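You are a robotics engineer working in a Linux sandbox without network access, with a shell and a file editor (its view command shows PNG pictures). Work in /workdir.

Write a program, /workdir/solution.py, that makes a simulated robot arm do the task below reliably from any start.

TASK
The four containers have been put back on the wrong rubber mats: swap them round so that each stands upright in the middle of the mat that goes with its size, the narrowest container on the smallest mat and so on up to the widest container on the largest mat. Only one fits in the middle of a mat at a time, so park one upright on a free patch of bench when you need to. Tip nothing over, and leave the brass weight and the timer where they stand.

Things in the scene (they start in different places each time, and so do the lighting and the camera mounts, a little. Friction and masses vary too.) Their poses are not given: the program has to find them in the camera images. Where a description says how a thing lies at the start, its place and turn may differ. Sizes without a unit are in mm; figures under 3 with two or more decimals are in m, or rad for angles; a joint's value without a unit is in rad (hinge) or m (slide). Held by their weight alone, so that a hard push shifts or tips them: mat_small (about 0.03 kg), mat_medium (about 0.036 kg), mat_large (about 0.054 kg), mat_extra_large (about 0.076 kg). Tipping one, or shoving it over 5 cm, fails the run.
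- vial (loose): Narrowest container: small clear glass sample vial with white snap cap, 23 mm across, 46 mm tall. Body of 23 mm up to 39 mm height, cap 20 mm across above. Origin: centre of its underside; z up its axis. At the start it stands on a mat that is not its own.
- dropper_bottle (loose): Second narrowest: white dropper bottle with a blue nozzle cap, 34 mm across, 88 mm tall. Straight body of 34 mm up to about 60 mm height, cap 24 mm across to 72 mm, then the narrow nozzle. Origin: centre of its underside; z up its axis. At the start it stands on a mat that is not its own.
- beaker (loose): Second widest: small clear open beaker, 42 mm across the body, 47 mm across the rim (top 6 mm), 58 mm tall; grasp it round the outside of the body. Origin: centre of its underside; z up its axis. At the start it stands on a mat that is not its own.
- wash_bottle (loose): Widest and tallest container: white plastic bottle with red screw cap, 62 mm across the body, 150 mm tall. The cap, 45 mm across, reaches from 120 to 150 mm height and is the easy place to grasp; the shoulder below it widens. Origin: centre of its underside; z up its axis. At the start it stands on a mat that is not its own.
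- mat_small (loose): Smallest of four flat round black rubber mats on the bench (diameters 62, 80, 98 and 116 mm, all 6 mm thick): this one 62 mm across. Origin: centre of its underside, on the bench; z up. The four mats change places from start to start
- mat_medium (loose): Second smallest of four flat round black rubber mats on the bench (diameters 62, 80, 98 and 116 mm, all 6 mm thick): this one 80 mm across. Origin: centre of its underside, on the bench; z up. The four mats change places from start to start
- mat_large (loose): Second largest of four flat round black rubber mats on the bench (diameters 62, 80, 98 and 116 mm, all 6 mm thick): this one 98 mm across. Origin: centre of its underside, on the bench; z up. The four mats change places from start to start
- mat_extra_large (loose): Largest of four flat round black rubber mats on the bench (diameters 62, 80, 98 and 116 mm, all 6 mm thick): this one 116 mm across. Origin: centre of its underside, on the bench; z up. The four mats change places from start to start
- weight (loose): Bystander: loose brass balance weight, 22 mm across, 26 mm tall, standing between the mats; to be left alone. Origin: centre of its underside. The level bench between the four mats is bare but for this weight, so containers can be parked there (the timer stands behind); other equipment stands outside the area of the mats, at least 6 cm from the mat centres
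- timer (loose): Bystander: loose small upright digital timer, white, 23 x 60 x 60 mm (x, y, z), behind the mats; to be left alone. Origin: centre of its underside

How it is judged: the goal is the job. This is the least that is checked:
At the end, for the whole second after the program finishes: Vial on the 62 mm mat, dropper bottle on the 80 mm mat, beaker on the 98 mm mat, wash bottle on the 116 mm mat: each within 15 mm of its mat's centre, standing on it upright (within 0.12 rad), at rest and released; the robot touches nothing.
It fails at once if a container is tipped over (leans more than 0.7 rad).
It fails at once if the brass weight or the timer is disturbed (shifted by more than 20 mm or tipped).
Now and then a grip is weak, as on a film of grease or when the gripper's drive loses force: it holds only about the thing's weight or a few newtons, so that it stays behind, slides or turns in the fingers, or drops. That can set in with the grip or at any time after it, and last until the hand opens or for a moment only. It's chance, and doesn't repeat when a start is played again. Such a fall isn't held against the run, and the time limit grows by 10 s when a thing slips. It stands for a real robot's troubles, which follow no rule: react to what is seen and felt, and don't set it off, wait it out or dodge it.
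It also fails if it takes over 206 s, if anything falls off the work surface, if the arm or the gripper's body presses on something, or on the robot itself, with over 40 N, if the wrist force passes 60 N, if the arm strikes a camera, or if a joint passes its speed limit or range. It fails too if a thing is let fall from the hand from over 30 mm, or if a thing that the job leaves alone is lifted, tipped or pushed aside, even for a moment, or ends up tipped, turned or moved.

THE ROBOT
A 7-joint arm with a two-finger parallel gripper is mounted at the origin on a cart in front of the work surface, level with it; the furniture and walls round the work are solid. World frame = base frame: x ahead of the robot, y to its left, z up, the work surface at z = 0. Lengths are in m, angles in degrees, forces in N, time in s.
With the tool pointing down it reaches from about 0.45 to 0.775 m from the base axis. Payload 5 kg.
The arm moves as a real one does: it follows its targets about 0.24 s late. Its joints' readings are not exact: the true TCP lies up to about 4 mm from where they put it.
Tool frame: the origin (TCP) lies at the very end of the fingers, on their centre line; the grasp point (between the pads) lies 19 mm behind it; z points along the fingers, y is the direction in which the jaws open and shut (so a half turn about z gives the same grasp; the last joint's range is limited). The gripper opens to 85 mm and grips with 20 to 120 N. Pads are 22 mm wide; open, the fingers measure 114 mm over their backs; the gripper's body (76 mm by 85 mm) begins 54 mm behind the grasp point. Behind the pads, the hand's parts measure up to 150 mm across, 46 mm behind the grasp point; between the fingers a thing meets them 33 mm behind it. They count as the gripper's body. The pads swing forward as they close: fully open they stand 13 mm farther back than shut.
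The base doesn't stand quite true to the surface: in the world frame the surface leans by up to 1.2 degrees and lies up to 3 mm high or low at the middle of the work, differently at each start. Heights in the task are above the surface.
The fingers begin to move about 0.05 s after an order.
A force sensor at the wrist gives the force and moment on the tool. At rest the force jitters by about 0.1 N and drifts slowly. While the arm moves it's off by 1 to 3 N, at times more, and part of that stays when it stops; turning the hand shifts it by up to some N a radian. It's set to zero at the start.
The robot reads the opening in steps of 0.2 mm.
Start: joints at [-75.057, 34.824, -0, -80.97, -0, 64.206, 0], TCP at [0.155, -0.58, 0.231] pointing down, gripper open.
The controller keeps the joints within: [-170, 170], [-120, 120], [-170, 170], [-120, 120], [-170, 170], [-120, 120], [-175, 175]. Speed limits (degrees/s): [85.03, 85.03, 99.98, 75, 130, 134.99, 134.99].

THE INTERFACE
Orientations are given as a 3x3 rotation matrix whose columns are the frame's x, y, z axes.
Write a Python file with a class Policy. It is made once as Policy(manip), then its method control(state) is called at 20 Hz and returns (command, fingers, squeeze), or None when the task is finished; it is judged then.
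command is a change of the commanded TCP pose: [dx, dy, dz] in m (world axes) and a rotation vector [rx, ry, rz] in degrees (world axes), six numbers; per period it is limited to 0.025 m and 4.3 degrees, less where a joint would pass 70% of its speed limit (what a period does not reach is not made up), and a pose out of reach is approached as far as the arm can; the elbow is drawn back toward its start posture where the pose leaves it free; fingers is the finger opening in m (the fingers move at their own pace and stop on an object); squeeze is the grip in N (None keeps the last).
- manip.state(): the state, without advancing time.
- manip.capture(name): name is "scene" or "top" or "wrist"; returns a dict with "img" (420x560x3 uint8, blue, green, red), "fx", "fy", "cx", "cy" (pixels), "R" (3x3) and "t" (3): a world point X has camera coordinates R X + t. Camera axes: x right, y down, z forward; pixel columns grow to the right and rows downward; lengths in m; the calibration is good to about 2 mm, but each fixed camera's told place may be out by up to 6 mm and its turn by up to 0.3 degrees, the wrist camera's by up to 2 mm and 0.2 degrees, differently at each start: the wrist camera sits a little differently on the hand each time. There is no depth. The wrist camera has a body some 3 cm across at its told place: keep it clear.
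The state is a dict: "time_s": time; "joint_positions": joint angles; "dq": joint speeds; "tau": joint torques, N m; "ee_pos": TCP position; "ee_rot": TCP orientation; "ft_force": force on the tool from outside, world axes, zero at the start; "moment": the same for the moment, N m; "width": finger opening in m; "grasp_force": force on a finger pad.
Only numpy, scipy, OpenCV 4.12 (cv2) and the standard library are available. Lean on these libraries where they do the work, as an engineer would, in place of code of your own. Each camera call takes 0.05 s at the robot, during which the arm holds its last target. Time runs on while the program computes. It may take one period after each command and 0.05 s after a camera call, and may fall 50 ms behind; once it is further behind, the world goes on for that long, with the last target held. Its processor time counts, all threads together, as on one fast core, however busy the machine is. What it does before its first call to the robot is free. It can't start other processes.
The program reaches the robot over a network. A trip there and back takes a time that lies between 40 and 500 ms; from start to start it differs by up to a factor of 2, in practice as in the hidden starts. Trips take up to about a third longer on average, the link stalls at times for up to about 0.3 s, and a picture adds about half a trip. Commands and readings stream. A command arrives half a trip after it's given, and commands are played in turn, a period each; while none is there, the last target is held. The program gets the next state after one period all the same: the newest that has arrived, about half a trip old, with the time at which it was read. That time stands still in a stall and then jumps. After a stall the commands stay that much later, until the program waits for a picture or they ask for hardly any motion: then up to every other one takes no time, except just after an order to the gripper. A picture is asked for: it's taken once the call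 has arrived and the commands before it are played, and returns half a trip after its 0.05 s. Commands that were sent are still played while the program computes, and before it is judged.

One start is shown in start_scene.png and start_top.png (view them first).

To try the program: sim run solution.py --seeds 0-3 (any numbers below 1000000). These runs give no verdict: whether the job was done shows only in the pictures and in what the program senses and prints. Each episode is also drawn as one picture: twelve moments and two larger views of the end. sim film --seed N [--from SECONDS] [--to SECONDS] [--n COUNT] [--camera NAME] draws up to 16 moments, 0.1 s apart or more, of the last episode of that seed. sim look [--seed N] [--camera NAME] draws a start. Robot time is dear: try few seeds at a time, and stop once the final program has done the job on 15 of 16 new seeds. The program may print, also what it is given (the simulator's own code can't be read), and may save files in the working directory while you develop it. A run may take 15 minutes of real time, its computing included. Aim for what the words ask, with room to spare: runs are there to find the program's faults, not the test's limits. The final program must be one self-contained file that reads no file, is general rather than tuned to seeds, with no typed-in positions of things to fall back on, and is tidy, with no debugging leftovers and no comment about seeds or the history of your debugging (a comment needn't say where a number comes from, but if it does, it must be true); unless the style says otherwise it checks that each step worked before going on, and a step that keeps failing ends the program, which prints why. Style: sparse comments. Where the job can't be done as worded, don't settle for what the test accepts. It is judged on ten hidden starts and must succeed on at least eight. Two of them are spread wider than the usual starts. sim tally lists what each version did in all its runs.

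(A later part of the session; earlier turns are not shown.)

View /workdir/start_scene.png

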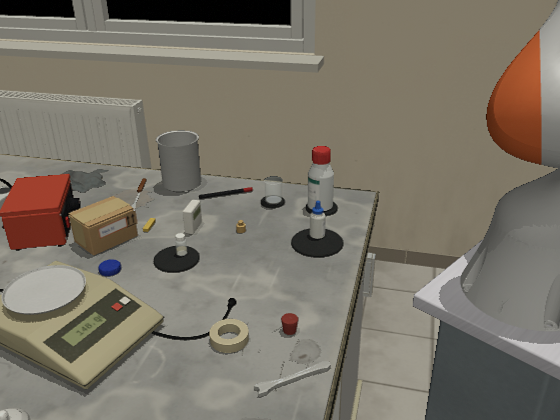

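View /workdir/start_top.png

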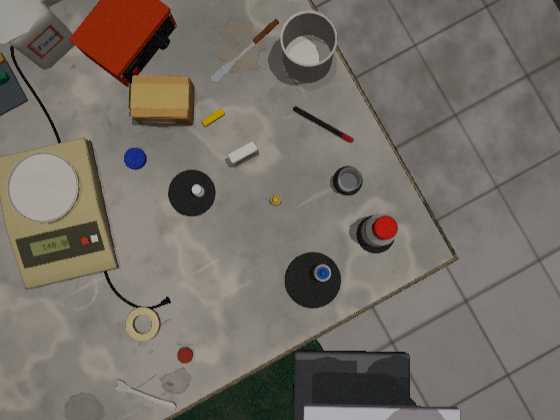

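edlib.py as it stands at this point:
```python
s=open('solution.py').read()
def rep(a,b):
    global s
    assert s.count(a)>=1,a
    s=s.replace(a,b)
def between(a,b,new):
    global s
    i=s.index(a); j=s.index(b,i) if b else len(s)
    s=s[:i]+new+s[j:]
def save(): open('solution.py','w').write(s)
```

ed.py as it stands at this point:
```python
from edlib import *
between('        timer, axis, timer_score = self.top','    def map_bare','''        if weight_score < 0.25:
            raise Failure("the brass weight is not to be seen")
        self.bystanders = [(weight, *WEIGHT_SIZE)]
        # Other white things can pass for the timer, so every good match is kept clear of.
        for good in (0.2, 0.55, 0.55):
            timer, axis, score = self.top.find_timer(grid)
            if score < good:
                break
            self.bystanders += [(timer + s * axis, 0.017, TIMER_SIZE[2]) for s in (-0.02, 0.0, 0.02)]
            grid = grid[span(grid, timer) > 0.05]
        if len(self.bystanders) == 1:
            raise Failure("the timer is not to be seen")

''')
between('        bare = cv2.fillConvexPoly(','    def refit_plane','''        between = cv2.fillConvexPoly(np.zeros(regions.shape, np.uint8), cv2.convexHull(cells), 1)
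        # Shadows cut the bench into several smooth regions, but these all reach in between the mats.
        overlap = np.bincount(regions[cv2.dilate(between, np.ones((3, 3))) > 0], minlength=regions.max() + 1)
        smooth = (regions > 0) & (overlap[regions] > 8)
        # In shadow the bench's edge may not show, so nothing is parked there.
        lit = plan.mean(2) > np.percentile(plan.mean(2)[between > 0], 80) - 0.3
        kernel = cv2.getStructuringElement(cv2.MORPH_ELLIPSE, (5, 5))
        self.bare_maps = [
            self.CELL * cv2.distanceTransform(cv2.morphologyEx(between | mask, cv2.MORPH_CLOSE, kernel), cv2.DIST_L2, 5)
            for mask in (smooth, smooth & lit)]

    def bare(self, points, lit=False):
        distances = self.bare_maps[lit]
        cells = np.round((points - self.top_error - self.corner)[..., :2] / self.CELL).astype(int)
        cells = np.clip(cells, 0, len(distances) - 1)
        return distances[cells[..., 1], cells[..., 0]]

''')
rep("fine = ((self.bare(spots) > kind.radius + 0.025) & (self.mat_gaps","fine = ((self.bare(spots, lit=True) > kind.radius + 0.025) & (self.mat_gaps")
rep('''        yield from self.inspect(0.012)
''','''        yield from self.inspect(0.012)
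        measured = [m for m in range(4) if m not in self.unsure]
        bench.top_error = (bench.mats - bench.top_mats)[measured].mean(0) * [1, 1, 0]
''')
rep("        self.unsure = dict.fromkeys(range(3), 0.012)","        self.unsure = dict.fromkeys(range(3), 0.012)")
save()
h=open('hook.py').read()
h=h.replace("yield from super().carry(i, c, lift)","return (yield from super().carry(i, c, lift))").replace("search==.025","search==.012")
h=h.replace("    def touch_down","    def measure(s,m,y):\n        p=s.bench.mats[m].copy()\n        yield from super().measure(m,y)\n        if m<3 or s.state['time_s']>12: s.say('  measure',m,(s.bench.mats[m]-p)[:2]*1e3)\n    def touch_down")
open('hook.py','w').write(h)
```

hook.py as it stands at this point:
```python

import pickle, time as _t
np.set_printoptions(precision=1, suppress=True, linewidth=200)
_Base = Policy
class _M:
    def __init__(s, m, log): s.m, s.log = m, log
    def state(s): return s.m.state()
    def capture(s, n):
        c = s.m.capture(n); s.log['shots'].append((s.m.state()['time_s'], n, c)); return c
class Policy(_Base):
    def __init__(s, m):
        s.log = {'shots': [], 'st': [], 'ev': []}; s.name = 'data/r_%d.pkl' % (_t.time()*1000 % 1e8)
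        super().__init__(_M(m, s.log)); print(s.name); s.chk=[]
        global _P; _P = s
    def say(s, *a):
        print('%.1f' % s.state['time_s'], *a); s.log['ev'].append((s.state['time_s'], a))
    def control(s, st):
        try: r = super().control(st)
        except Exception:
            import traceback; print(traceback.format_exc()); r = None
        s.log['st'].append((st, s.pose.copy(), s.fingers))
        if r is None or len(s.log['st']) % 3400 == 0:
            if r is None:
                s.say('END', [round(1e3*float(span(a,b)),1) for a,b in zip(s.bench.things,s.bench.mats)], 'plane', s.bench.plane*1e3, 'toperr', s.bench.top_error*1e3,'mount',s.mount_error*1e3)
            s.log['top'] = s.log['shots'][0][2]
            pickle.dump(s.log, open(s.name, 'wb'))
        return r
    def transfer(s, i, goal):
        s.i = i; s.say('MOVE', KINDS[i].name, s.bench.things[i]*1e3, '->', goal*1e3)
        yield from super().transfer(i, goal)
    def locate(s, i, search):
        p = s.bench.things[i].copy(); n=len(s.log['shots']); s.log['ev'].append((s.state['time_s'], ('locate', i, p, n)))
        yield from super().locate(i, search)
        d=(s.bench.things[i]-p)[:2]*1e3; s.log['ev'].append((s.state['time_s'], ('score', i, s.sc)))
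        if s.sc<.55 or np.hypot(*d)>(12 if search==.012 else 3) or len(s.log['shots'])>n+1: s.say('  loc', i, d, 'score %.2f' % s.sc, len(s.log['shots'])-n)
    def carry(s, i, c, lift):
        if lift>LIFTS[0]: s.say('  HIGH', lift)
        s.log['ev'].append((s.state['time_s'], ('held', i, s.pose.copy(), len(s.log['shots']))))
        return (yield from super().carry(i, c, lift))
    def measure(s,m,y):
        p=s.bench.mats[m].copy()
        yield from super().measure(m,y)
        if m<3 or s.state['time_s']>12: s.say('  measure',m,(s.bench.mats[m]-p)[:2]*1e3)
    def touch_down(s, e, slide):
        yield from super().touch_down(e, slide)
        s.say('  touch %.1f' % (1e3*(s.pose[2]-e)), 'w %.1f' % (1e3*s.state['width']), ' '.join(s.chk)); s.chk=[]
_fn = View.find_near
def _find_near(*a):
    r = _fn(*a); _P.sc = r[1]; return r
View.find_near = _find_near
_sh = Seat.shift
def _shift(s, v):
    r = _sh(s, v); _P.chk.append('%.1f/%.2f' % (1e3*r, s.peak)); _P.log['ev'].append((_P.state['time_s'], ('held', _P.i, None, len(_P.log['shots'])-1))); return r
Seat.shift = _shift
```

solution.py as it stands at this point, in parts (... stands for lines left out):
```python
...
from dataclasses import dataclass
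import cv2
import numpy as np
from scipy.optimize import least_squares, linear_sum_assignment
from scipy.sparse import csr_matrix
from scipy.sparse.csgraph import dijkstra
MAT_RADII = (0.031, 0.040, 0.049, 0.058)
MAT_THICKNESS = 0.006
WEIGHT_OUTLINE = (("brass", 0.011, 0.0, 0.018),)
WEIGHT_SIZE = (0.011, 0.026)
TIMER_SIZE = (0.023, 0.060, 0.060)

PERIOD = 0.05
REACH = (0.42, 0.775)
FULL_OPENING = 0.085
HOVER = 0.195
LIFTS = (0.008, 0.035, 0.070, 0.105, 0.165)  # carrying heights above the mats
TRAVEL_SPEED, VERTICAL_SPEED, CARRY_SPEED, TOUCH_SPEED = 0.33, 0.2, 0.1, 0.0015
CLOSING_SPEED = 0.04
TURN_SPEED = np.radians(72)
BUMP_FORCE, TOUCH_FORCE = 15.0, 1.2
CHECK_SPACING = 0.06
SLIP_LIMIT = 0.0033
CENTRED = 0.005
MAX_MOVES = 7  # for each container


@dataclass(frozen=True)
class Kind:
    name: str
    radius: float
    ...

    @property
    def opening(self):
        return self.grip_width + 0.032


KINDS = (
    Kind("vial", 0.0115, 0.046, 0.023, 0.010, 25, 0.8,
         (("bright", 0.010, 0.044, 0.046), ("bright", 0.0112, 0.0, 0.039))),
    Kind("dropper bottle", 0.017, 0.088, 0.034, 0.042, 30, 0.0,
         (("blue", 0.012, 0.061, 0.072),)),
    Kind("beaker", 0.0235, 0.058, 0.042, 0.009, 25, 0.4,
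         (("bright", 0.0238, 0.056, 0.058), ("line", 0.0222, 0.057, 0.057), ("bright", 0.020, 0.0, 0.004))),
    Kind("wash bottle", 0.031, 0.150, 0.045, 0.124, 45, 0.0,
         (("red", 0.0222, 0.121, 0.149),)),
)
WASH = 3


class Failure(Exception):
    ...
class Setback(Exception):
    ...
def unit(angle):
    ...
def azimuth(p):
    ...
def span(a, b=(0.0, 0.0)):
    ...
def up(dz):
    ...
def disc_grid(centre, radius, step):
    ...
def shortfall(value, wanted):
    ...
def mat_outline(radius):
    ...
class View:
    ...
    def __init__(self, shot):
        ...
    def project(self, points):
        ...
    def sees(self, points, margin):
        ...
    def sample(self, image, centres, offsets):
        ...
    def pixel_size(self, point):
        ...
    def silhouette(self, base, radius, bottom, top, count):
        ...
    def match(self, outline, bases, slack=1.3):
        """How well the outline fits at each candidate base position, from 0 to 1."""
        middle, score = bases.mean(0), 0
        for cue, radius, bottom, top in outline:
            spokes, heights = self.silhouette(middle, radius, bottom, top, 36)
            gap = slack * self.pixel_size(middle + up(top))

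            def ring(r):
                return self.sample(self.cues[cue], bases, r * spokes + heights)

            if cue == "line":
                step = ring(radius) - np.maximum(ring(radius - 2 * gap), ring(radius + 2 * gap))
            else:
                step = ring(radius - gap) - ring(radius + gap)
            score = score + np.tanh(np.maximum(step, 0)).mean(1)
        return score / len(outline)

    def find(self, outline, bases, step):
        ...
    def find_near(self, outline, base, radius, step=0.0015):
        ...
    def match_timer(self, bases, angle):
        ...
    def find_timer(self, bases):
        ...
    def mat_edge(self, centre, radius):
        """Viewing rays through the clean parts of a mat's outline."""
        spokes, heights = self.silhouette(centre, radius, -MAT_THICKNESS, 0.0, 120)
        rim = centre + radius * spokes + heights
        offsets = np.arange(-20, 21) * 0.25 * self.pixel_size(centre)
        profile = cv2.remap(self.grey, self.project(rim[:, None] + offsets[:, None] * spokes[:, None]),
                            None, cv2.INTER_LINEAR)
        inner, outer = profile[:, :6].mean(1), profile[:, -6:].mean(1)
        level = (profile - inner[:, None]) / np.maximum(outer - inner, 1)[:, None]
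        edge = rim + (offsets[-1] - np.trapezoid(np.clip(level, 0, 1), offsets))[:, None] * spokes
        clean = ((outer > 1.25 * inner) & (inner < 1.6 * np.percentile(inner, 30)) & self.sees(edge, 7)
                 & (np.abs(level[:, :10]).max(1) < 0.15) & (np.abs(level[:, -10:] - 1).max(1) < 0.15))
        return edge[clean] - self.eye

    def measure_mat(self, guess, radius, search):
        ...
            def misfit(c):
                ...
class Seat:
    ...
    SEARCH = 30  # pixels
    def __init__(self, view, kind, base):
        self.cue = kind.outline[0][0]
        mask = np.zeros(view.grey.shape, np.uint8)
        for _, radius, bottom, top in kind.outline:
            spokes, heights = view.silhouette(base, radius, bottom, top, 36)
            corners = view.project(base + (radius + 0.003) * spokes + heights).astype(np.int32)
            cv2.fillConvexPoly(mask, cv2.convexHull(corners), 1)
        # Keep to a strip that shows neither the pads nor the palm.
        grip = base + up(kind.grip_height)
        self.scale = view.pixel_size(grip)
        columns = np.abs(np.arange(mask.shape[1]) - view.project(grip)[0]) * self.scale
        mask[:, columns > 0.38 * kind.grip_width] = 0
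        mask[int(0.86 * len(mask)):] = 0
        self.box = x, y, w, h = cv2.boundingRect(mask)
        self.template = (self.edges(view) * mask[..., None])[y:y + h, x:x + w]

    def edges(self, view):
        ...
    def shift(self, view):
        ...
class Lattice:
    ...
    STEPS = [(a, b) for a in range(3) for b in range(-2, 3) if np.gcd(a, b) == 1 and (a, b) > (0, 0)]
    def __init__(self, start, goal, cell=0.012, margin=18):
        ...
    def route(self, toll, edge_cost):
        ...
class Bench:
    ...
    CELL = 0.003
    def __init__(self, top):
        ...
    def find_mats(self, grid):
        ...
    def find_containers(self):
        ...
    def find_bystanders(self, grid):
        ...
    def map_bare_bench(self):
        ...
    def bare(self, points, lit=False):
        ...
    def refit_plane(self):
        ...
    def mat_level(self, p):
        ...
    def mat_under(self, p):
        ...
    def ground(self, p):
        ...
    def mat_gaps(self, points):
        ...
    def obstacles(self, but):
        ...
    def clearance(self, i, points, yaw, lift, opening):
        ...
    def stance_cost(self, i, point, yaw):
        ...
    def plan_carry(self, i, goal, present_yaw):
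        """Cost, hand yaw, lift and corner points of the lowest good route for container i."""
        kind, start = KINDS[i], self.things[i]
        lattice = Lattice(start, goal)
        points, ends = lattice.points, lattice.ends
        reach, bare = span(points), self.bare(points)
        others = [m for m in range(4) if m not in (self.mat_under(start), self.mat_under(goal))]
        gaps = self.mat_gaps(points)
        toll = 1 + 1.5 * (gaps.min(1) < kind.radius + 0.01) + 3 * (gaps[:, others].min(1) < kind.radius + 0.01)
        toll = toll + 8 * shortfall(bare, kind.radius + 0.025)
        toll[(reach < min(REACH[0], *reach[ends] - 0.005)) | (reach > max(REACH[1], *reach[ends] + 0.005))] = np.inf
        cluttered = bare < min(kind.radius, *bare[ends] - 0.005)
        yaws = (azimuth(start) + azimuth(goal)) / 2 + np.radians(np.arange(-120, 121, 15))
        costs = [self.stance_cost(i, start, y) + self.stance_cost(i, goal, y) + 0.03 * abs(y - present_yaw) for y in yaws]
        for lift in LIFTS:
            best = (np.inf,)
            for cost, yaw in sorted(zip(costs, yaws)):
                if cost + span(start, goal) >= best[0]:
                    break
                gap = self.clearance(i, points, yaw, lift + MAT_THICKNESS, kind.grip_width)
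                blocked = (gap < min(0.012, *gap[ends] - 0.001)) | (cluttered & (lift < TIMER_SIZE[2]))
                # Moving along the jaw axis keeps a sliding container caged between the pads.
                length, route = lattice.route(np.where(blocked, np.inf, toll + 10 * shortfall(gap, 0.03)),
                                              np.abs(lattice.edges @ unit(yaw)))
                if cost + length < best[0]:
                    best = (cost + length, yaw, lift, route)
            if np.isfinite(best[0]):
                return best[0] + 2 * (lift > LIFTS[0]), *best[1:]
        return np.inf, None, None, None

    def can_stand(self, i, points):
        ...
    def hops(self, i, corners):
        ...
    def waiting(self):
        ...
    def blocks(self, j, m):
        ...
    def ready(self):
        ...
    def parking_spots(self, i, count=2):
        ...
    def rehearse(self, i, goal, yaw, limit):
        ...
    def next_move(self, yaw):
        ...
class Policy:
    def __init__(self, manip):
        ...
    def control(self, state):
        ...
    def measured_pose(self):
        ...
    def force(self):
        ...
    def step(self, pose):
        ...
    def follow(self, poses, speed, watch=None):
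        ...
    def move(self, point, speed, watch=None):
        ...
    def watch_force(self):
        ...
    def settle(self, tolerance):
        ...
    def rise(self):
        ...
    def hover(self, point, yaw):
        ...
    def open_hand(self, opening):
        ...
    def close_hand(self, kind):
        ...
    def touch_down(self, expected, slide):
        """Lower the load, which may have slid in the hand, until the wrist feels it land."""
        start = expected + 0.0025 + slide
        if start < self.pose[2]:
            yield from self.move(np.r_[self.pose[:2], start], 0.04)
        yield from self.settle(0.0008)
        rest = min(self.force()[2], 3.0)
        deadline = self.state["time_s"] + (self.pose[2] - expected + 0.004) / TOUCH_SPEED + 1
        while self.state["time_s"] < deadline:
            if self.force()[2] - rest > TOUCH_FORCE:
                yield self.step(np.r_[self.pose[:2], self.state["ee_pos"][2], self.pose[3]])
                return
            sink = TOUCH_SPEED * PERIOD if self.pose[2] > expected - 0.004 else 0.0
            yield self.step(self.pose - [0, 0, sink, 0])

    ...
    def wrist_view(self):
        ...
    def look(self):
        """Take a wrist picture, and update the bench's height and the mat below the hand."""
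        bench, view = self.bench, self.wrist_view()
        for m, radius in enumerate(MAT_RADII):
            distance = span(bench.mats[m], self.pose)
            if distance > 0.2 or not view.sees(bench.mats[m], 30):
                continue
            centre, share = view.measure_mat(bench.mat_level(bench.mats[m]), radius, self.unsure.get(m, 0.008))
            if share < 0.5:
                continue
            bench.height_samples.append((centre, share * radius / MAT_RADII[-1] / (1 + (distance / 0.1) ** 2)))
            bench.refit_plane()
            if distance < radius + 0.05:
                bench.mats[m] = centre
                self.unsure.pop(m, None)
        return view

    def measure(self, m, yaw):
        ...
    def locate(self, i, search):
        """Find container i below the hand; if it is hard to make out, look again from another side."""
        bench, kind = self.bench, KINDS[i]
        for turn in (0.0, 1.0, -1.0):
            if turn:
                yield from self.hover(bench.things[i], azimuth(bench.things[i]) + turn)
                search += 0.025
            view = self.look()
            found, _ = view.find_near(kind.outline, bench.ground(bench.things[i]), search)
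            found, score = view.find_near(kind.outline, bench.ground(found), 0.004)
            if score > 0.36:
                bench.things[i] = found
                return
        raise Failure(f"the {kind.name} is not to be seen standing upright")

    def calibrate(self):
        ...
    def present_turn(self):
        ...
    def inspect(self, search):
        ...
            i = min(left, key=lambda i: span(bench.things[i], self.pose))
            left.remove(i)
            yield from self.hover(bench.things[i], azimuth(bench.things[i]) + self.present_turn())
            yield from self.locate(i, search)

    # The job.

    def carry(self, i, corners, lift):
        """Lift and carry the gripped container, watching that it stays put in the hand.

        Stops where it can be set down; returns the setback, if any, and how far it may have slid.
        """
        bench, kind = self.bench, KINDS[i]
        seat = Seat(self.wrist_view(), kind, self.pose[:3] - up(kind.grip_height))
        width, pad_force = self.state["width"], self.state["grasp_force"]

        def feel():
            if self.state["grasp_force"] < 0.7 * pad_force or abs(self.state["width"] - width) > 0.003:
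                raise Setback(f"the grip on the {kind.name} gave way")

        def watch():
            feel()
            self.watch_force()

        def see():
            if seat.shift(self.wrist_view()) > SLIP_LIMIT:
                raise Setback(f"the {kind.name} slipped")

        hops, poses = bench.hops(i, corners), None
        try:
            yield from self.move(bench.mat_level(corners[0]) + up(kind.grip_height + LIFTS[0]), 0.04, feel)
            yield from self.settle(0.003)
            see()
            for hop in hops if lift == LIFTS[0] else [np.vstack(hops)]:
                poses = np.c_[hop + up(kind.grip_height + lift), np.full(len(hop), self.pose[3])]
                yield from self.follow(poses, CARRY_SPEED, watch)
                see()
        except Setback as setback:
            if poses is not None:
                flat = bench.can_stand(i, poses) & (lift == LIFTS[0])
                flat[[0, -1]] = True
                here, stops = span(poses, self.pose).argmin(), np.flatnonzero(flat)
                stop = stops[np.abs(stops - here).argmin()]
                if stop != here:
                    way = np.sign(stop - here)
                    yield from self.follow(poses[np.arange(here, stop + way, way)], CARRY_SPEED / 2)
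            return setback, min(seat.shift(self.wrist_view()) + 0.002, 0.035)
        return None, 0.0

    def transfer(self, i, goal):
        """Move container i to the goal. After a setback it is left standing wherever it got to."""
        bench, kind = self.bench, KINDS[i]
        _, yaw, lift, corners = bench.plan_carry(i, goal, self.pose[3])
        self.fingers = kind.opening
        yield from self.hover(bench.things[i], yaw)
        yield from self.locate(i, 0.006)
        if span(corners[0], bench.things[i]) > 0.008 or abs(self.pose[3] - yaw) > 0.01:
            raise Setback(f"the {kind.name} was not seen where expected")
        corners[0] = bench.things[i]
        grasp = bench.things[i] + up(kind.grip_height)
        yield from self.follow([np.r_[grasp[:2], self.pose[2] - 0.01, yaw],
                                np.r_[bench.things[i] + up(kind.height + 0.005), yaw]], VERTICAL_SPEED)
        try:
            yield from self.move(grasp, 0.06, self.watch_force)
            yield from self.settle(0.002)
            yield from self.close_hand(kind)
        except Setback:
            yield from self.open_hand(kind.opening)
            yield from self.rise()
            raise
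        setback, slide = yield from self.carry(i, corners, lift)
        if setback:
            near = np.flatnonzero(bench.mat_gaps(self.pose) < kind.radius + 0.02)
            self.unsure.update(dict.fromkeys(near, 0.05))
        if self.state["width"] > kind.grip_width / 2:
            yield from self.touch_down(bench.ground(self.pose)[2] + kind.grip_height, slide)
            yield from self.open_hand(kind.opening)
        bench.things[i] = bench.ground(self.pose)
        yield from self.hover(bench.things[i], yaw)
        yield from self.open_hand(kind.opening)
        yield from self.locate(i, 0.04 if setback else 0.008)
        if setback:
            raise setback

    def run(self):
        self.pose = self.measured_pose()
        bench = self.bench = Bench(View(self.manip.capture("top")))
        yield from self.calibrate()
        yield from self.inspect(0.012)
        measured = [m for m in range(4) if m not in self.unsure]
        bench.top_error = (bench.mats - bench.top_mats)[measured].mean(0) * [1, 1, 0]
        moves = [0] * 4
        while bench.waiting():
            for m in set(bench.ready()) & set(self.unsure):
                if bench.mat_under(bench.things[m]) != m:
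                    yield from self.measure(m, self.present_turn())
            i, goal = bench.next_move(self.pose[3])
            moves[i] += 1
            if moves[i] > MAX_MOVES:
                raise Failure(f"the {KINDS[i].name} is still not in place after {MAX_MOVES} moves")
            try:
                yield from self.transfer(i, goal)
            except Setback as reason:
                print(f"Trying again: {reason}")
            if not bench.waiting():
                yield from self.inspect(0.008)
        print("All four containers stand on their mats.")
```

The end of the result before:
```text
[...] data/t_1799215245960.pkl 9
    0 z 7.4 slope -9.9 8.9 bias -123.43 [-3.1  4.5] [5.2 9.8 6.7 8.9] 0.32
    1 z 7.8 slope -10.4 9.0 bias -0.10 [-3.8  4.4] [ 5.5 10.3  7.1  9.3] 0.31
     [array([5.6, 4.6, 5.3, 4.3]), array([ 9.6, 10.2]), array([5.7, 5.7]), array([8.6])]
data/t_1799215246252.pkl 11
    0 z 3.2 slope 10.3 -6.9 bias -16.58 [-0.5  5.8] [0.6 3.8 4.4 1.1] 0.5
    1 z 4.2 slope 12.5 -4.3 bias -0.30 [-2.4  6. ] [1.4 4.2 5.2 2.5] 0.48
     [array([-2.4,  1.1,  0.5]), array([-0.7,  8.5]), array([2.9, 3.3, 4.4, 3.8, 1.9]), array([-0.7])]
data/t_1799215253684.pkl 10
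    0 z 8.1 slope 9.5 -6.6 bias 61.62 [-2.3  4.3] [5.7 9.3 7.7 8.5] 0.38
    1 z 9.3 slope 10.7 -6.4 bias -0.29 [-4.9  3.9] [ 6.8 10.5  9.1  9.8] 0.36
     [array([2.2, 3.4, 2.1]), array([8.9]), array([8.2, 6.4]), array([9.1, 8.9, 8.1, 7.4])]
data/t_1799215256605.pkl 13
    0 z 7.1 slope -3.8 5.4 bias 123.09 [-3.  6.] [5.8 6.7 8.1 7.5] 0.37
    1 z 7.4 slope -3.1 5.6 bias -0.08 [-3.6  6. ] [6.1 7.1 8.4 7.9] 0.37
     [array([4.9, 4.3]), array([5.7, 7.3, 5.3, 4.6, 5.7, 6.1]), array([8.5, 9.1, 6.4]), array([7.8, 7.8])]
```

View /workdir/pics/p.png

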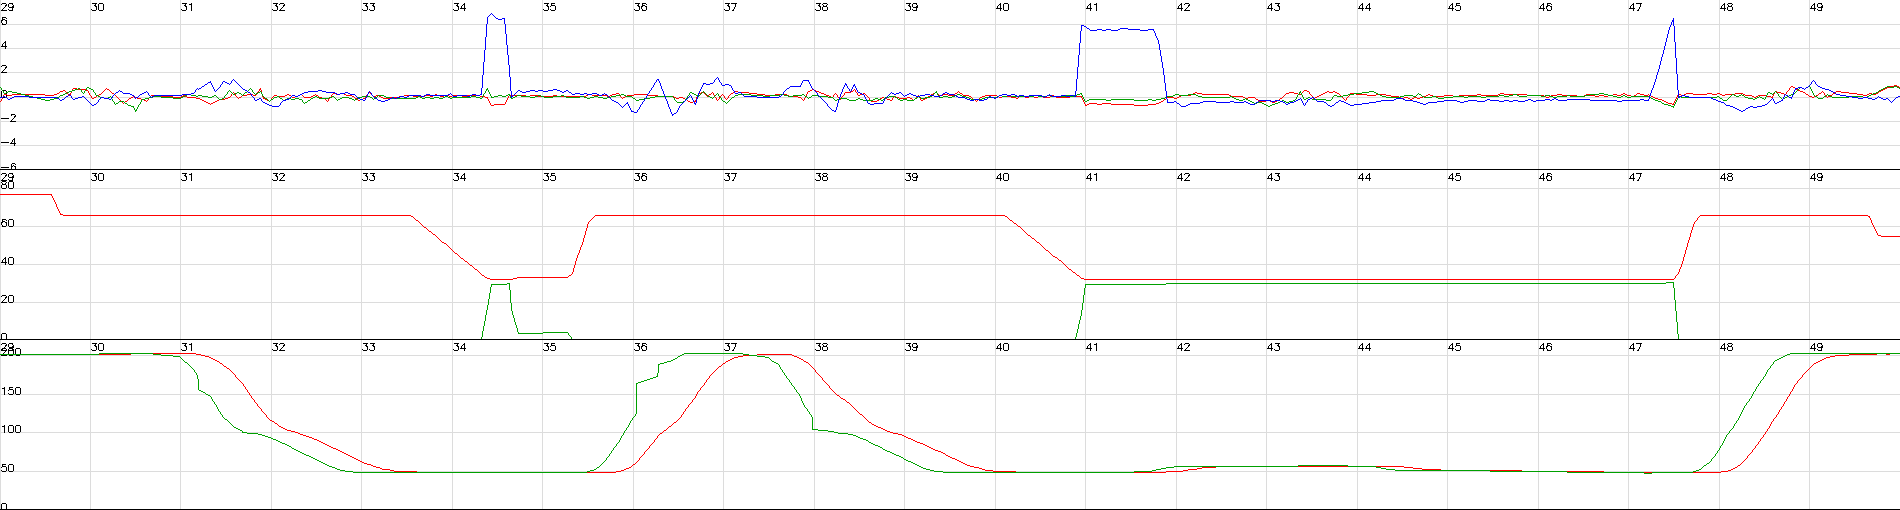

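```bash
cd /workdir; cat > ed.py <<'E'
from edlib import *
rep('0.023, 0.010, 25, 0.8','0.023, 0.014, 25, 0.8'); rep('0.034, 0.042, 30','0.034, 0.043, 30'); rep('0.042, 0.009, 25, 0.4','0.042, 0.016, 20, 0.4'); rep('0.045, 0.124, 45','0.045, 0.125, 40')
rep('WASH = 3','BEAKER, WASH = 2, 3')
rep('''        edge = rim + (offsets[-1] - np.trapezoid(np.clip(level, 0, 1), offsets))[:, None] * spokes
''','''        light = profile ** 2.2  # blur spreads light evenly, not grey values
        low, high = light[:, :6].mean(1, keepdims=True), light[:, -6:].mean(1, keepdims=True)
        outside = np.trapezoid(np.clip((light - low) / np.maximum(high - low, 1), -0.2, 1.2), offsets)
        edge = rim + (offsets[-1] - outside)[:, None] * spokes
''')
rep("share * radius / MAT_RADII[-1] / (1 + (distance / 0.1) ** 2)","share ** 2 * radius / MAT_RADII[-1] / (1 + (distance / 0.15) ** 2)")
rep("start = expected + 0.0025 + slide","start = expected + HEIGHT_DOUBT + slide")
rep("(self.pose[2] - expected + 0.004) / TOUCH_SPEED + 1","(self.pose[2] - expected + HEIGHT_DOUBT) / TOUCH_SPEED + 1")
rep("self.pose[2] > expected - 0.004","self.pose[2] > expected - HEIGHT_DOUBT")
rep("CHECK_SPACING =","HEIGHT_DOUBT = 0.0045\nCHECK_SPACING =")
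rep("LIFTS = (0.008,","LIFTS = (0.009,")
between("    def carry(","        seat = Seat",'''    def pick(self, i, yaw):
        """Come down over container i and grip it; returns the fingertips' height above its underside."""
        kind, base = KINDS[i], self.bench.things[i]
        yield from self.follow([np.r_[base[:2], self.pose[2] - 0.01, yaw], np.r_[base + up(kind.height + 0.007), yaw]],
                               VERTICAL_SPEED)
        try:
            # Gripped too deep, the beaker's rim jams the finger links: start high and feel for the body.
            for hold in kind.grip_height - np.array([0.0, 0.003, 0.006]):
                yield from self.open_hand(kind.opening)
                yield from self.move(base + up(hold), 0.06, self.watch_force)
                yield from self.settle(0.001)
                yield from self.close_hand(kind)
                if i != BEAKER or self.state["width"] < kind.grip_width + 0.001:
                    break
        except Setback:
            yield from self.open_hand(kind.opening)
            yield from self.rise()
            raise
        return hold

    def carry(self, i, corners, lift, hold):
        """Lift and carry the gripped container, watching that it stays put in the hand.

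        Stops where it can be set down; returns the setback, if any, and how far it may have slid.
        """
        bench, kind = self.bench, KINDS[i]
''')
rep("self.pose[:3] - up(kind.grip_height))\n        width","bench.things[i])\n        width")
rep("up(kind.grip_height + LIFTS[0])","up(hold + LIFTS[0])"); rep("hop + up(kind.grip_height + lift)","hop + up(hold + lift)")
between("        grasp = bench.things[i]","        if setback:\n            near",'''        hold = yield from self.pick(i, yaw)
        setback, slide = yield from self.carry(i, corners, lift, hold)
''')
rep("[2] + kind.grip_height, slide)","[2] + hold, slide)")
rep("            if not bench.waiting():\n","            if not bench.waiting() and self.state[\"time_s\"] < LAST_CHECK_BY:\n")
rep("MAX_MOVES = 7 ","LAST_CHECK_BY = 180.0\nMAX_MOVES = 7 ")
rep("corners","route")
rep("            route = view.project(base + (radius + 0.003) * spokes + heights).astype(np.int32)\n            cv2.fillConvexPoly(mask, cv2.convexHull(route), 1)","            corners = view.project(base + (radius + 0.003) * spokes + heights).astype(np.int32)\n            cv2.fillConvexPoly(mask, cv2.convexHull(corners), 1)")
rep("lift and corner points of","lift and points of")
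save()
h=open('hook.py').read()
h=h.replace("i, c, lift)","i, c, lift, hold)").replace("        if lift>LIFTS[0]","        if hold<KINDS[i].grip_height: s.chk.append('hold%.0f'%(hold*1e3))\n        s.chk.append('pad%.0f'%s.state['grasp_force'])\n        if lift>LIFTS[0]").replace("(_t.time()*1000 % 1e8)","(_t.time()*1e5 % 1e10)").replace("len(s.log['st']) % 3400 == 0","False")
open('hook.py','w').write(h)
E
python3 ed.py; cat solution.py hook.py > dev.py; sim run dev.py --seeds 24,26,27,28
```

```text
seed 24: ran (137.3 s, 1.24 s of it while the program computed)
  peaks (forces smoothed over 0.04 s; joint_speed as a share of its limit): {'wrist_N': 13.75, 'joint_speed': 0.5}
  printed:
    data/r_1811580598.pkl
    14.8   loc 3 [1.1 0.4] score 0.43 1
    14.8 MOVE dropper bottle [376.5 245.6   5.3] -> [418.9 138.2   7.9]
    30.8   touch -1.6 w 31.8 pad29 0.0/0.99 0.0/0.99 0.0/0.99
    32.8 MOVE wash bottle [522.8  42.8   7.1] -> [387.4 261.4   5.3]
    34.6   loc 3 [ 0.1 -0.5] score 0.45 1
    46.2   touch 3.7 w 44.3 pad40 0.0/0.98 0.0/0.98 0.0/0.97 0.0/0.97 0.0/0.96
    49.9   measure 1 [-2.  -0.2]
    49.9 MOVE dropper bottle [419.4 138.4  -0.2] -> [520.6  42.    3.2]
    64.5   touch 0.2 w 31.8 pad29 0.0/0.99 0.0/0.98 0.0/0.98
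    66.6 MOVE beaker [531.2 367.    5.8] -> [418.4 388.1   7.3]
    82.0   touch -0.2 w 41.5 pad20 0.0/0.82 1.3/0.55 1.3/0.52
    84.2   loc 2 [1.3 0.1] score 0.46 1
    84.2 MOVE vial [650.7 203.5   8.3] -> [535.4 369.8  11.1]
    105.4   touch 0.6 w 21.9 pad24 0.0/0.96 0.0/0.83 0.0/0.82 0.0/0.84 0.0/0.88 0.0/0.83 0.0/0.83 0.0/0.91
    107.7 MOVE beaker [419.7 388.3   1.5] -> [670.1 199.3   9.8]
    110.2   loc 2 [-0.6  0.1] score 0.48 1
    126.8   touch -0.3 w 41.7 pad20 0.0/0.85 0.0/0.86 0.0/0.86 0.0/0.85 0.0/0.86 0.0/0.76
    All four containers stand on their mats.
    135.6 END [2.6, 0.9, 0.6, 2.6] plane [15.9 16.6 -5.1] toperr [ 8.8 -7.   0. ] mount [1.6 1. ]
seed 26: ran (128.54 s, 1.5 s of it while the program computed)
  peaks (forces smoothed over 0.04 s; joint_speed as a share of its limit): {'wrist_N': 16.47, 'joint_speed': 0.5}
  printed:
    data/r_1811717243.pkl
    15.4 MOVE wash bottle [625.9 230.9   3.8] -> [425.6 368.9   4.5]
    32.3   touch 0.2 w 44.3 pad40 0.0/0.97 0.0/0.95 0.0/0.93 0.0/0.94 0.0/0.93
    33.9 MOVE beaker [557.9 415.6   3.4] -> [621.9 230.2   4.7]
    49.4   touch 0.6 w 41.7 pad18 0.0/0.93 0.0/0.53 0.0/0.51 0.0/0.92
    51.6 MOVE wash bottle [425.8 369.1  -2.3] -> [542.1 428.1   3.6]
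    66.2   touch 0.2 w 44.3 pad40 0.0/0.99 0.0/0.99 0.0/0.98
    67.7 MOVE dropper bottle [483.7 257.    3.7] -> [415.5 158.8   4.4]
    83.0   touch 0.3 w 31.8 pad29 0.0/0.99 0.0/0.99 0.0/0.99
    85.1 MOVE vial [495.1  70.2   4.8] -> [481.7 255.    5.4]
    102.7   touch -0.2 w 21.7 pad24 0.0/0.98 0.0/0.91 0.0/0.82 0.0/0.80 0.0/0.75 0.0/0.88
    104.9 MOVE dropper bottle [415.9 158.8  -1.6] -> [497.1  81.7   5. ]
    118.9   touch 0.5 w 31.6 pad29 0.0/1.00 0.0/0.99 0.0/0.99
    126.8   loc 3 [0.5 1.6] score 0.53 1
    All four containers stand on their mats.
    126.8 END [1.5, 0.6, 0.2, 1.3] plane [ 0.6 -3.7  4.7] toperr [ 8.8 -3.2 -0. ] mount [-1.9 -0.2]
seed 27: ran (151.77 s, 1.56 s of it while the program computed)
  peaks (forces smoothed over 0.04 s; joint_speed as a share of its limit): {'wrist_N': 13.53, 'joint_speed': 0.5}
  printed:
    data/r_1811629191.pkl
    14.7 MOVE dropper bottle [401.  339.9   9. ] -> [417.  144.2   9.3]
    32.0   touch -1.1 w 31.6 pad29 0.0/1.00 0.0/0.98 0.0/0.98 0.0/0.99
    34.0 MOVE vial [519.8  88.1   8. ] -> [400.9 336.7   7.1]
    50.2   touch 0.9 w 21.4 pad24 0.0/0.97 0.0/0.83 0.0/0.85 0.0/0.87 0.0/0.86 0.0/0.99
    52.4 MOVE dropper bottle [417.2 144.3   1.3] -> [526.1  83.3   6.3]
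    Trying again: the grip on the dropper bottle is too weak
    60.1 MOVE dropper bottle [416.5 144.7   0.4] -> [526.1  83.3   6.3]
    71.3   touch 4.4 w 30.8 pad29 5.3/0.75
    Trying again: the grip on the dropper bottle gave way
    73.3 MOVE dropper bottle [415.8 144.4   0.5] -> [526.1  83.3   6.3]
    85.5   touch 0.3 w 31.6 pad29 0.0/0.98 0.0/0.98 0.0/0.98
    87.5 MOVE beaker [680.  216.8  10. ] -> [656.9 344.    8.7]
    102.3   touch 1.0 w 41.5 pad20 0.0/0.89 0.0/0.57 1.3/0.64
    104.6   loc 2 [-0.3 -0.4] score 0.55 1
    104.6 MOVE wash bottle [549.  423.1  10.8] -> [669.7 214.3   9.8]
    119.8   touch -0.8 w 44.3 pad40 0.0/0.99 0.0/0.99 0.0/0.99 0.0/0.99
    121.3 MOVE beaker [656.6 343.6   4.5] -> [551.2 421.6  12. ]
    Trying again: the grip on the beaker is too weak
    129.2 MOVE beaker [656.9 343.1   4.5] -> [551.2 421.6  12. ]
    141.3   touch 0.5 w 41.5 pad20 0.0/0.82 0.0/0.78 0.0/1.03
    All four containers stand on their mats.
    150.1 END [1.0, 0.2, 1.0, 0.8] plane [12.1  8.1  0.2] toperr [-0.4  2.2  0. ] mount [ 0.3 -2.6]
seed 28: ran (137.79 s, 1.57 s of it while the program computed)
  peaks (forces smoothed over 0.04 s; joint_speed as a share of its limit): {'wrist_N': 11.77, 'joint_speed': 0.5}
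  printed:
    data/r_1811649814.pkl
    15.5   loc 3 [-1.6  1.5] score 0.49 1
    15.5 MOVE dropper bottle [546.4 435.6   9.4] -> [632.4 384.4   8.3]
    30.4   touch 1.1 w 31.8 pad29 0.0/0.96 0.0/0.95
    32.6 MOVE wash bottle [476.5 -43.1   9. ] -> [545.9 435.5   7.9]
    52.7   touch 2.3 w 44.3 pad39 0.0/0.99 0.0/0.97 0.0/0.96 0.0/0.96 0.0/0.95 0.0/0.92 0.0/0.93 0.0/0.93
    54.3 MOVE beaker [394.5 326.4   9.3] -> [477.4 -41.9   7.3]
    74.2   touch 0.6 w 41.7 pad17 0.0/0.84 0.0/0.60 0.0/0.59 0.0/0.63 0.0/0.62 0.0/0.57 0.0/0.80
    78.9   measure 0 [-0.1  2.6]
    78.9 MOVE vial [639.8 133.    9.4] -> [395.1 325.    6.5]
    98.4   touch -1.2 w 21.7 pad24 0.0/0.98 0.0/0.86 0.0/0.88 0.0/0.89 0.0/0.87 0.0/1.02
    100.6 MOVE dropper bottle [632.7 384.6   3.4] -> [630.5 140.8   9.7]
    Trying again: the grip on the dropper bottle is too weak
    109.9 MOVE dropper bottle [632.7 384.4   3.9] -> [630.5 140.8   9.7]
    126.2   touch -0.1 w 31.8 pad29 0.0/0.98 0.0/0.95 0.0/0.96 0.0/0.95 0.0/0.95
    All four containers stand on their mats.
    136.0 END [1.6, 0.3, 0.6, 1.6] plane [11.1  2.8  1.9] toperr [ 3.4 -6.5  0. ] mount [ 1.4 -0.2]
seed 24 drawn, picture: /workdir/pics/film_62_24.png
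seed 26 drawn, picture: /workdir/pics/film_62_26.png
seed 27 drawn, picture: /workdir/pics/film_62_27.png
seed 28 drawn, picture: /workdir/pics/film_62_28.png
4 run
```

```bash
cd /workdir; cat > ed.py <<'E'
from edlib import *
rep('''            gap = slack * self.pixel_size(middle + up(top))
''','''            gap = max(slack * self.pixel_size(middle + up(top)), 0.0013 if cue in ("red", "blue") else 0.0)
''')
save()
E
python3 ed.py
cat > inj.py <<'E'

class Policy(Policy):
    rng=np.random.default_rng(); inj=None; done=()
    def carry(s,i,c,lift,hold):
        if i not in s.done and s.state['time_s']<150:
            s.done+=(i,); L=span(np.diff(c,axis=0)).sum()
            s.inj=dict(d=s.rng.uniform(.02,L-.01),L=L,s=0,t=None,dur=s.rng.choice([.3,99,99]),mask=s.rng.random()<.7,w=s.state['width'],g=s.state['grasp_force'],w0=KINDS[i].grip_width)
        return (yield from super().carry(i,c,lift,hold))
    def control(s,st):
        j=s.inj
        if j and j['mask'] and j['t'] is not None: st=dict(st,grasp_force=j['g'],width=j['w'] if st['width']>.01 else st['width'])
        if j: s.manip.state=lambda:st
        r=super().control(st)
        if r is None or not j: return r
        if r[1]>0: s.inj=None; return r
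        j['s']+=np.hypot(*r[0][:2])
        if j['t'] is None and j['s']>j['d']: j['t']=st['time_s']; s.say('  INJECT at %.0f of %.0f'%(j['d']*1e3,j['L']*1e3),j['dur'],j['mask'])
        if j['t'] is not None and st['time_s']<j['t']+j['dur']: return r[0],j['w0']+.0005,r[2]
        return r
E
cat solution.py hook.py inj.py > dev2.py; sim run dev2.py --seeds 30-33
```

```text
seed 30: ran (147.38 s, 2.21 s of it while the program computed)
  peaks (forces smoothed over 0.04 s; joint_speed as a share of its limit): {'wrist_N': 12.38, 'joint_speed': 0.49}
  printed:
    data/r_1872322657.pkl
    14.7 MOVE dropper bottle [546.3 393.9   2.7] -> [516.5  74.5   5.4]
    28.3   INJECT at 223 of 326 0.3 False
    29.4   touch 15.3 w 22.7 pad29 0.0/0.99 0.0/0.98 0.0/0.98 0.0/0.94 17.0/0.41
    31.4   loc 1 [-5.8  0.8] score 0.95 1
    Trying again: the grip on the dropper bottle gave way
    31.4 MOVE vial [622.5 114.7   7.6] -> [546.7 389.2   4.1]
    48.5   touch 1.4 w 21.7 pad25 0.0/0.72 1.9/0.60 0.0/0.61 2.7/0.54
    Trying again: the grip on the vial gave way
    50.7 MOVE vial [472.7  59.3  -0.3] -> [546.7 389.2   4.1]
    68.5   touch 0.6 w 21.9 pad24 1.3/0.85 0.0/0.85 0.0/0.88 0.0/0.87 1.3/0.82 0.0/0.81 0.0/0.78 2.7/0.76
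    70.7 MOVE beaker [385.6 253.2   2.3] -> [624.6 114.2   7.4]
    82.1   INJECT at 206 of 393 99.0 True
    89.9   touch -0.2 w 41.5 pad20 0.0/0.82 1.3/0.48 0.0/0.54 1.9/0.59 1.9/0.51 1.3/0.76
    92.0 MOVE wash bottle [461.9 -55.4   6.5] -> [392.1 244.6   2. ]
    100.9   INJECT at 126 of 308 0.3 True
    102.0   touch 15.3 w 44.3 pad40 0.0/0.95 0.0/0.94 30.6/0.41 30.6/0.41
    103.5   loc 3 [ 0.9 -3. ] score 0.90 1
    Trying again: the wash bottle slipped
    105.0   measure 1 [ 0.  -2.8]
    105.0 MOVE wash bottle [429.5  84.3  -1.4] -> [392.1 244.6   2. ]
    118.1   touch 0.8 w 44.3 pad39 0.0/0.97 0.0/0.97 0.0/0.93
    119.7 MOVE dropper bottle [518.6 159.7  -0.1] -> [462.7 -53.8   7.2]
    135.9   touch -0.3 w 31.8 pad29 0.0/0.97 0.0/0.98 0.0/0.98 0.0/0.98 0.0/0.97
    All four containers stand on their mats.
    145.7 END [1.2, 0.4, 0.3, 0.2] plane [18.7 -9.7 -2.8] toperr [ 8.9  4.8 -0. ] mount [-0.6 -0.5]
seed 31: ran (178.09 s, 2.01 s of it while the program computed)
  peaks (forces smoothed over 0.04 s; joint_speed as a share of its limit): {'wrist_N': 15.3, 'joint_speed': 0.5}
  printed:
    data/r_1872332752.pkl
    15.9 MOVE wash bottle [619.1 153.4   7.3] -> [614.3 299.    6.9]
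    25.2   INJECT at 125 of 145 0.3 False
    26.5   touch 15.1 w 43.9 pad40 0.0/0.97 0.0/0.97 33.1/0.42
    28.0   loc 3 [ 1.7 -4.4] score 0.93 1
    Trying again: the grip on the wash bottle gave way
    29.5   measure 1 [-0.3  0.4]
    29.5 MOVE dropper bottle [396.7 240.8   8.9] -> [619.5 152.5   9.1]
    Trying again: the grip on the dropper bottle is too weak
    38.2 MOVE dropper bottle [396.8 240.3   7.1] -> [619.5 152.5   9.1]
    46.0   INJECT at 99 of 240 0.3 True
    47.1   touch 15.3 w 31.6 pad29 0.0/0.98 0.0/0.99 18.6/0.43 18.6/0.43
    Trying again: the dropper bottle slipped
    49.1 MOVE dropper bottle [513.4 194.6   1.5] -> [619.5 152.5   9.1]
    62.5   touch 1.0 w 31.8 pad29 0.0/0.99 0.0/0.98 0.0/0.99
    64.7 MOVE vial [475.3  20.3   5.8] -> [398.  243.    5.5]
    73.2   INJECT at 31 of 235 0.3 True
    76.9   touch 11.8 w 21.7 pad24 0.0/0.95 8.5/0.31 10.3/0.34
    79.1   loc 0 [ 0.9 -3. ] score 0.75 1
    Trying again: the vial slipped
    79.1 MOVE vial [455.5  76.8  -0.4] -> [398.  243.    5.5]
    96.8   touch -4.6 w 22.4 pad24 1.3/0.78 1.3/0.79
    Trying again: the grip on the vial gave way
    99.0 MOVE vial [445.8 104.3  -0.6] -> [398.  243.    5.5]
    112.7   touch 0.2 w 21.4 pad25 0.0/0.79 0.0/0.79 0.0/0.78 0.0/0.75
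    115.0 MOVE beaker [543.1 406.6   9.6] -> [488.7   3.7   5.6]
    128.9   INJECT at 316 of 444 99.0 False
    135.6   touch -0.9 w 42.4 pad20 0.0/0.86 0.0/0.60 0.0/0.64 0.0/0.64 0.0/0.64 0.0/0.63
    Trying again: the grip on the beaker gave way
    137.8 MOVE beaker [486.3 106.4   0.1] -> [488.7   3.7   5.6]
    150.8   touch 0.1 w 41.7 pad18 1.9/0.77 0.0/0.75 1.9/0.69
    152.9 MOVE wash bottle [616.2 290.5   2.6] -> [550.9 397.5   9.5]
    167.0   touch 0.5 w 44.3 pad40 0.0/0.92 0.0/0.92 0.0/0.91
    All four containers stand on their mats.
    176.2 END [0.3, 0.8, 0.9, 0.3] plane [22.4  6.5 -5.6] toperr [-3.6 -2.1  0. ] mount [ 0.9 -3. ]
seed 32: ran (130.33 s, 1.77 s of it while the program computed)
  peaks (forces smoothed over 0.04 s; joint_speed as a share of its limit): {'wrist_N': 14.63, 'joint_speed': 0.51}
  printed:
    data/r_1872307978.pkl
    14.7 MOVE dropper bottle [453.6  64.4   7.3] -> [555.3  40.9   8.9]
    24.5   INJECT at 71 of 104 99.0 True
    26.9   touch 14.5 w 31.8 pad29 0.0/0.97 1.3/0.84 25.7/0.42 25.7/0.42
    29.0   loc 1 [-4.   1.9] score 0.95 1
    Trying again: the dropper bottle slipped
    29.0 MOVE wash bottle [621.5 295.7   9.6] -> [439.1  53.9   7.2]
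    38.9   INJECT at 153 of 315 99.0 True
    41.0   touch 14.8 w 44.3 pad40 0.0/0.95 0.0/0.91 0.0/0.93 12.2/0.42 12.2/0.42
    42.6   loc 3 [3.5 1.9] score 0.77 1
    Trying again: the wash bottle slipped
    42.6 MOVE wash bottle [517.3 119.    2.3] -> [439.1  53.8   7.4]
    54.8   touch 0.2 w 44.3 pad40 0.0/0.96 0.0/0.96 0.0/0.96
    56.5 MOVE beaker [400.5 281.5   8. ] -> [627.1 297.9  10.3]
    65.9   INJECT at 102 of 227 0.3 False
    71.7   touch 1.1 w 42.4 pad16 0.0/0.87 0.0/0.59 0.0/0.63 0.0/0.85
    74.0 MOVE vial [624.6 123.9   8.9] -> [405.4 281.    8.1]
    85.5   INJECT at 195 of 296 0.3 True
    87.2   touch 15.0 w 21.7 pad24 0.0/0.98 0.0/0.83 0.0/0.82 0.0/0.84 8.1/0.53 8.1/0.50
    89.3   loc 0 [-1.2 -3.2] score 0.72 1
    Trying again: the vial slipped
    89.3 MOVE vial [427.2 232.5   1.8] -> [405.3 280.5   6.4]
    102.1   touch 0.0 w 21.7 pad24 0.0/0.99 0.0/1.01
    104.2 MOVE dropper bottle [551.3  42.8   2.2] -> [629.4 131.    9.8]
    119.7   touch 0.3 w 31.6 pad29 0.0/0.95 0.0/0.99 0.0/0.99
    All four containers stand on their mats.
    128.5 END [1.7, 0.4, 0.8, 1.0] plane [12.3  0.7  1.9] toperr [  2.  -10.2   0. ] mount [ 0.  -0.3]
seed 33: ran (167.81 s, 1.77 s of it while the program computed)
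  peaks (forces smoothed over 0.04 s; joint_speed as a share of its limit): {'wrist_N': 19.84, 'joint_speed': 0.49}
  printed:
    data/r_1872306813.pkl
    14.2 MOVE dropper bottle [536.9 350.9   5.4] -> [640.7 378.1   6.7]
    23.5   INJECT at 96 of 107 99.0 True
    26.2   touch 12.9 w 31.6 pad29 0.0/1.00 15.4/0.38 15.4/0.38
    28.1   loc 1 [-3.  -4.1] score 0.95 1
    Trying again: the dropper bottle slipped
    28.1 MOVE wash bottle [604.6 218.8   5.4] -> [539.1 372.2   5.4]
    36.8   INJECT at 155 of 167 99.0 True
    40.0   touch 9.5 w 44.3 pad40 0.0/0.99 4.2/0.48 5.3/0.49
    41.5   loc 3 [  3.1 -18.1] score 0.86 1
    Trying again: the wash bottle slipped
    43.0   measure 1 [-2.2 -0.6]
    43.0 MOVE wash bottle [542.3 354.1   5.6] -> [538.6 372.6   5.2]
    51.7   touch 6.3 w 44.6 pad40 1.3/0.87
    Trying again: the grip on the wash bottle gave way
    53.2 MOVE wash bottle [542.1 353.9   5.5] -> [538.6 372.4   5.1]
    62.2   touch 0.5 w 44.3 pad40 0.0/0.99 0.0/0.99
    63.7 MOVE dropper bottle [637.7 373.9  -0.8] -> [603.  219.6   6.3]
    78.3   touch -0.4 w 31.3 pad29 0.0/0.98 0.0/0.94 0.0/0.89 0.0/0.89
    80.2 MOVE beaker [400.7 240.6   5.5] -> [570.  107.7   6.2]
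    89.7   INJECT at 96 of 216 99.0 True
    97.7   touch -1.2 w 41.9 pad17 0.0/0.82 0.0/0.52 1.3/0.50 0.0/0.50 0.0/0.54
    101.6   measure 0 [ 0.6 -1.1]
    101.6 MOVE vial [438.3  78.9   8.7] -> [402.5 240.3   9.8]
    110.2   INJECT at 81 of 170 99.0 True
    121.3   touch -4.6 w 21.9 pad19 0.0/0.97 0.0/0.68 5.4/0.48 1.3/0.52
    123.4   loc 0 [-5.7 -3. ] score 0.63 1
    Trying again: the vial slipped
    123.4 MOVE vial [401.  187.9   2.4] -> [402.6 239.1   9.1]
    Trying again: the grip on the vial is too weak
    130.6 MOVE vial [401.  188.5   2.4] -> [402.3 239.2   7.9]
    141.7   touch 0.4 w 21.4 pad24 0.0/0.83 0.0/0.80
    144.0 MOVE beaker [570.5 107.2   1.1] -> [457.   77.7   8.8]
    146.2   loc 2 [0.  0.1] score 0.47 1
    158.0   touch 0.3 w 42.9 pad15 0.0/0.76 0.0/0.77 0.0/0.82
    All four containers stand on their mats.
    166.2 END [0.9, 0.5, 0.7, 0.3] plane [-11.   -6.5  13.7] toperr [3.3 0.1 0. ] mount [ 2.3 -0.8]
seed 30 drawn, picture: /workdir/pics/film_66_30.png
seed 31 drawn, picture: /workdir/pics/film_66_31.png
seed 32 drawn, picture: /workdir/pics/film_66_32.png
seed 33 drawn, picture: /workdir/pics/film_66_33.png
4 run
```

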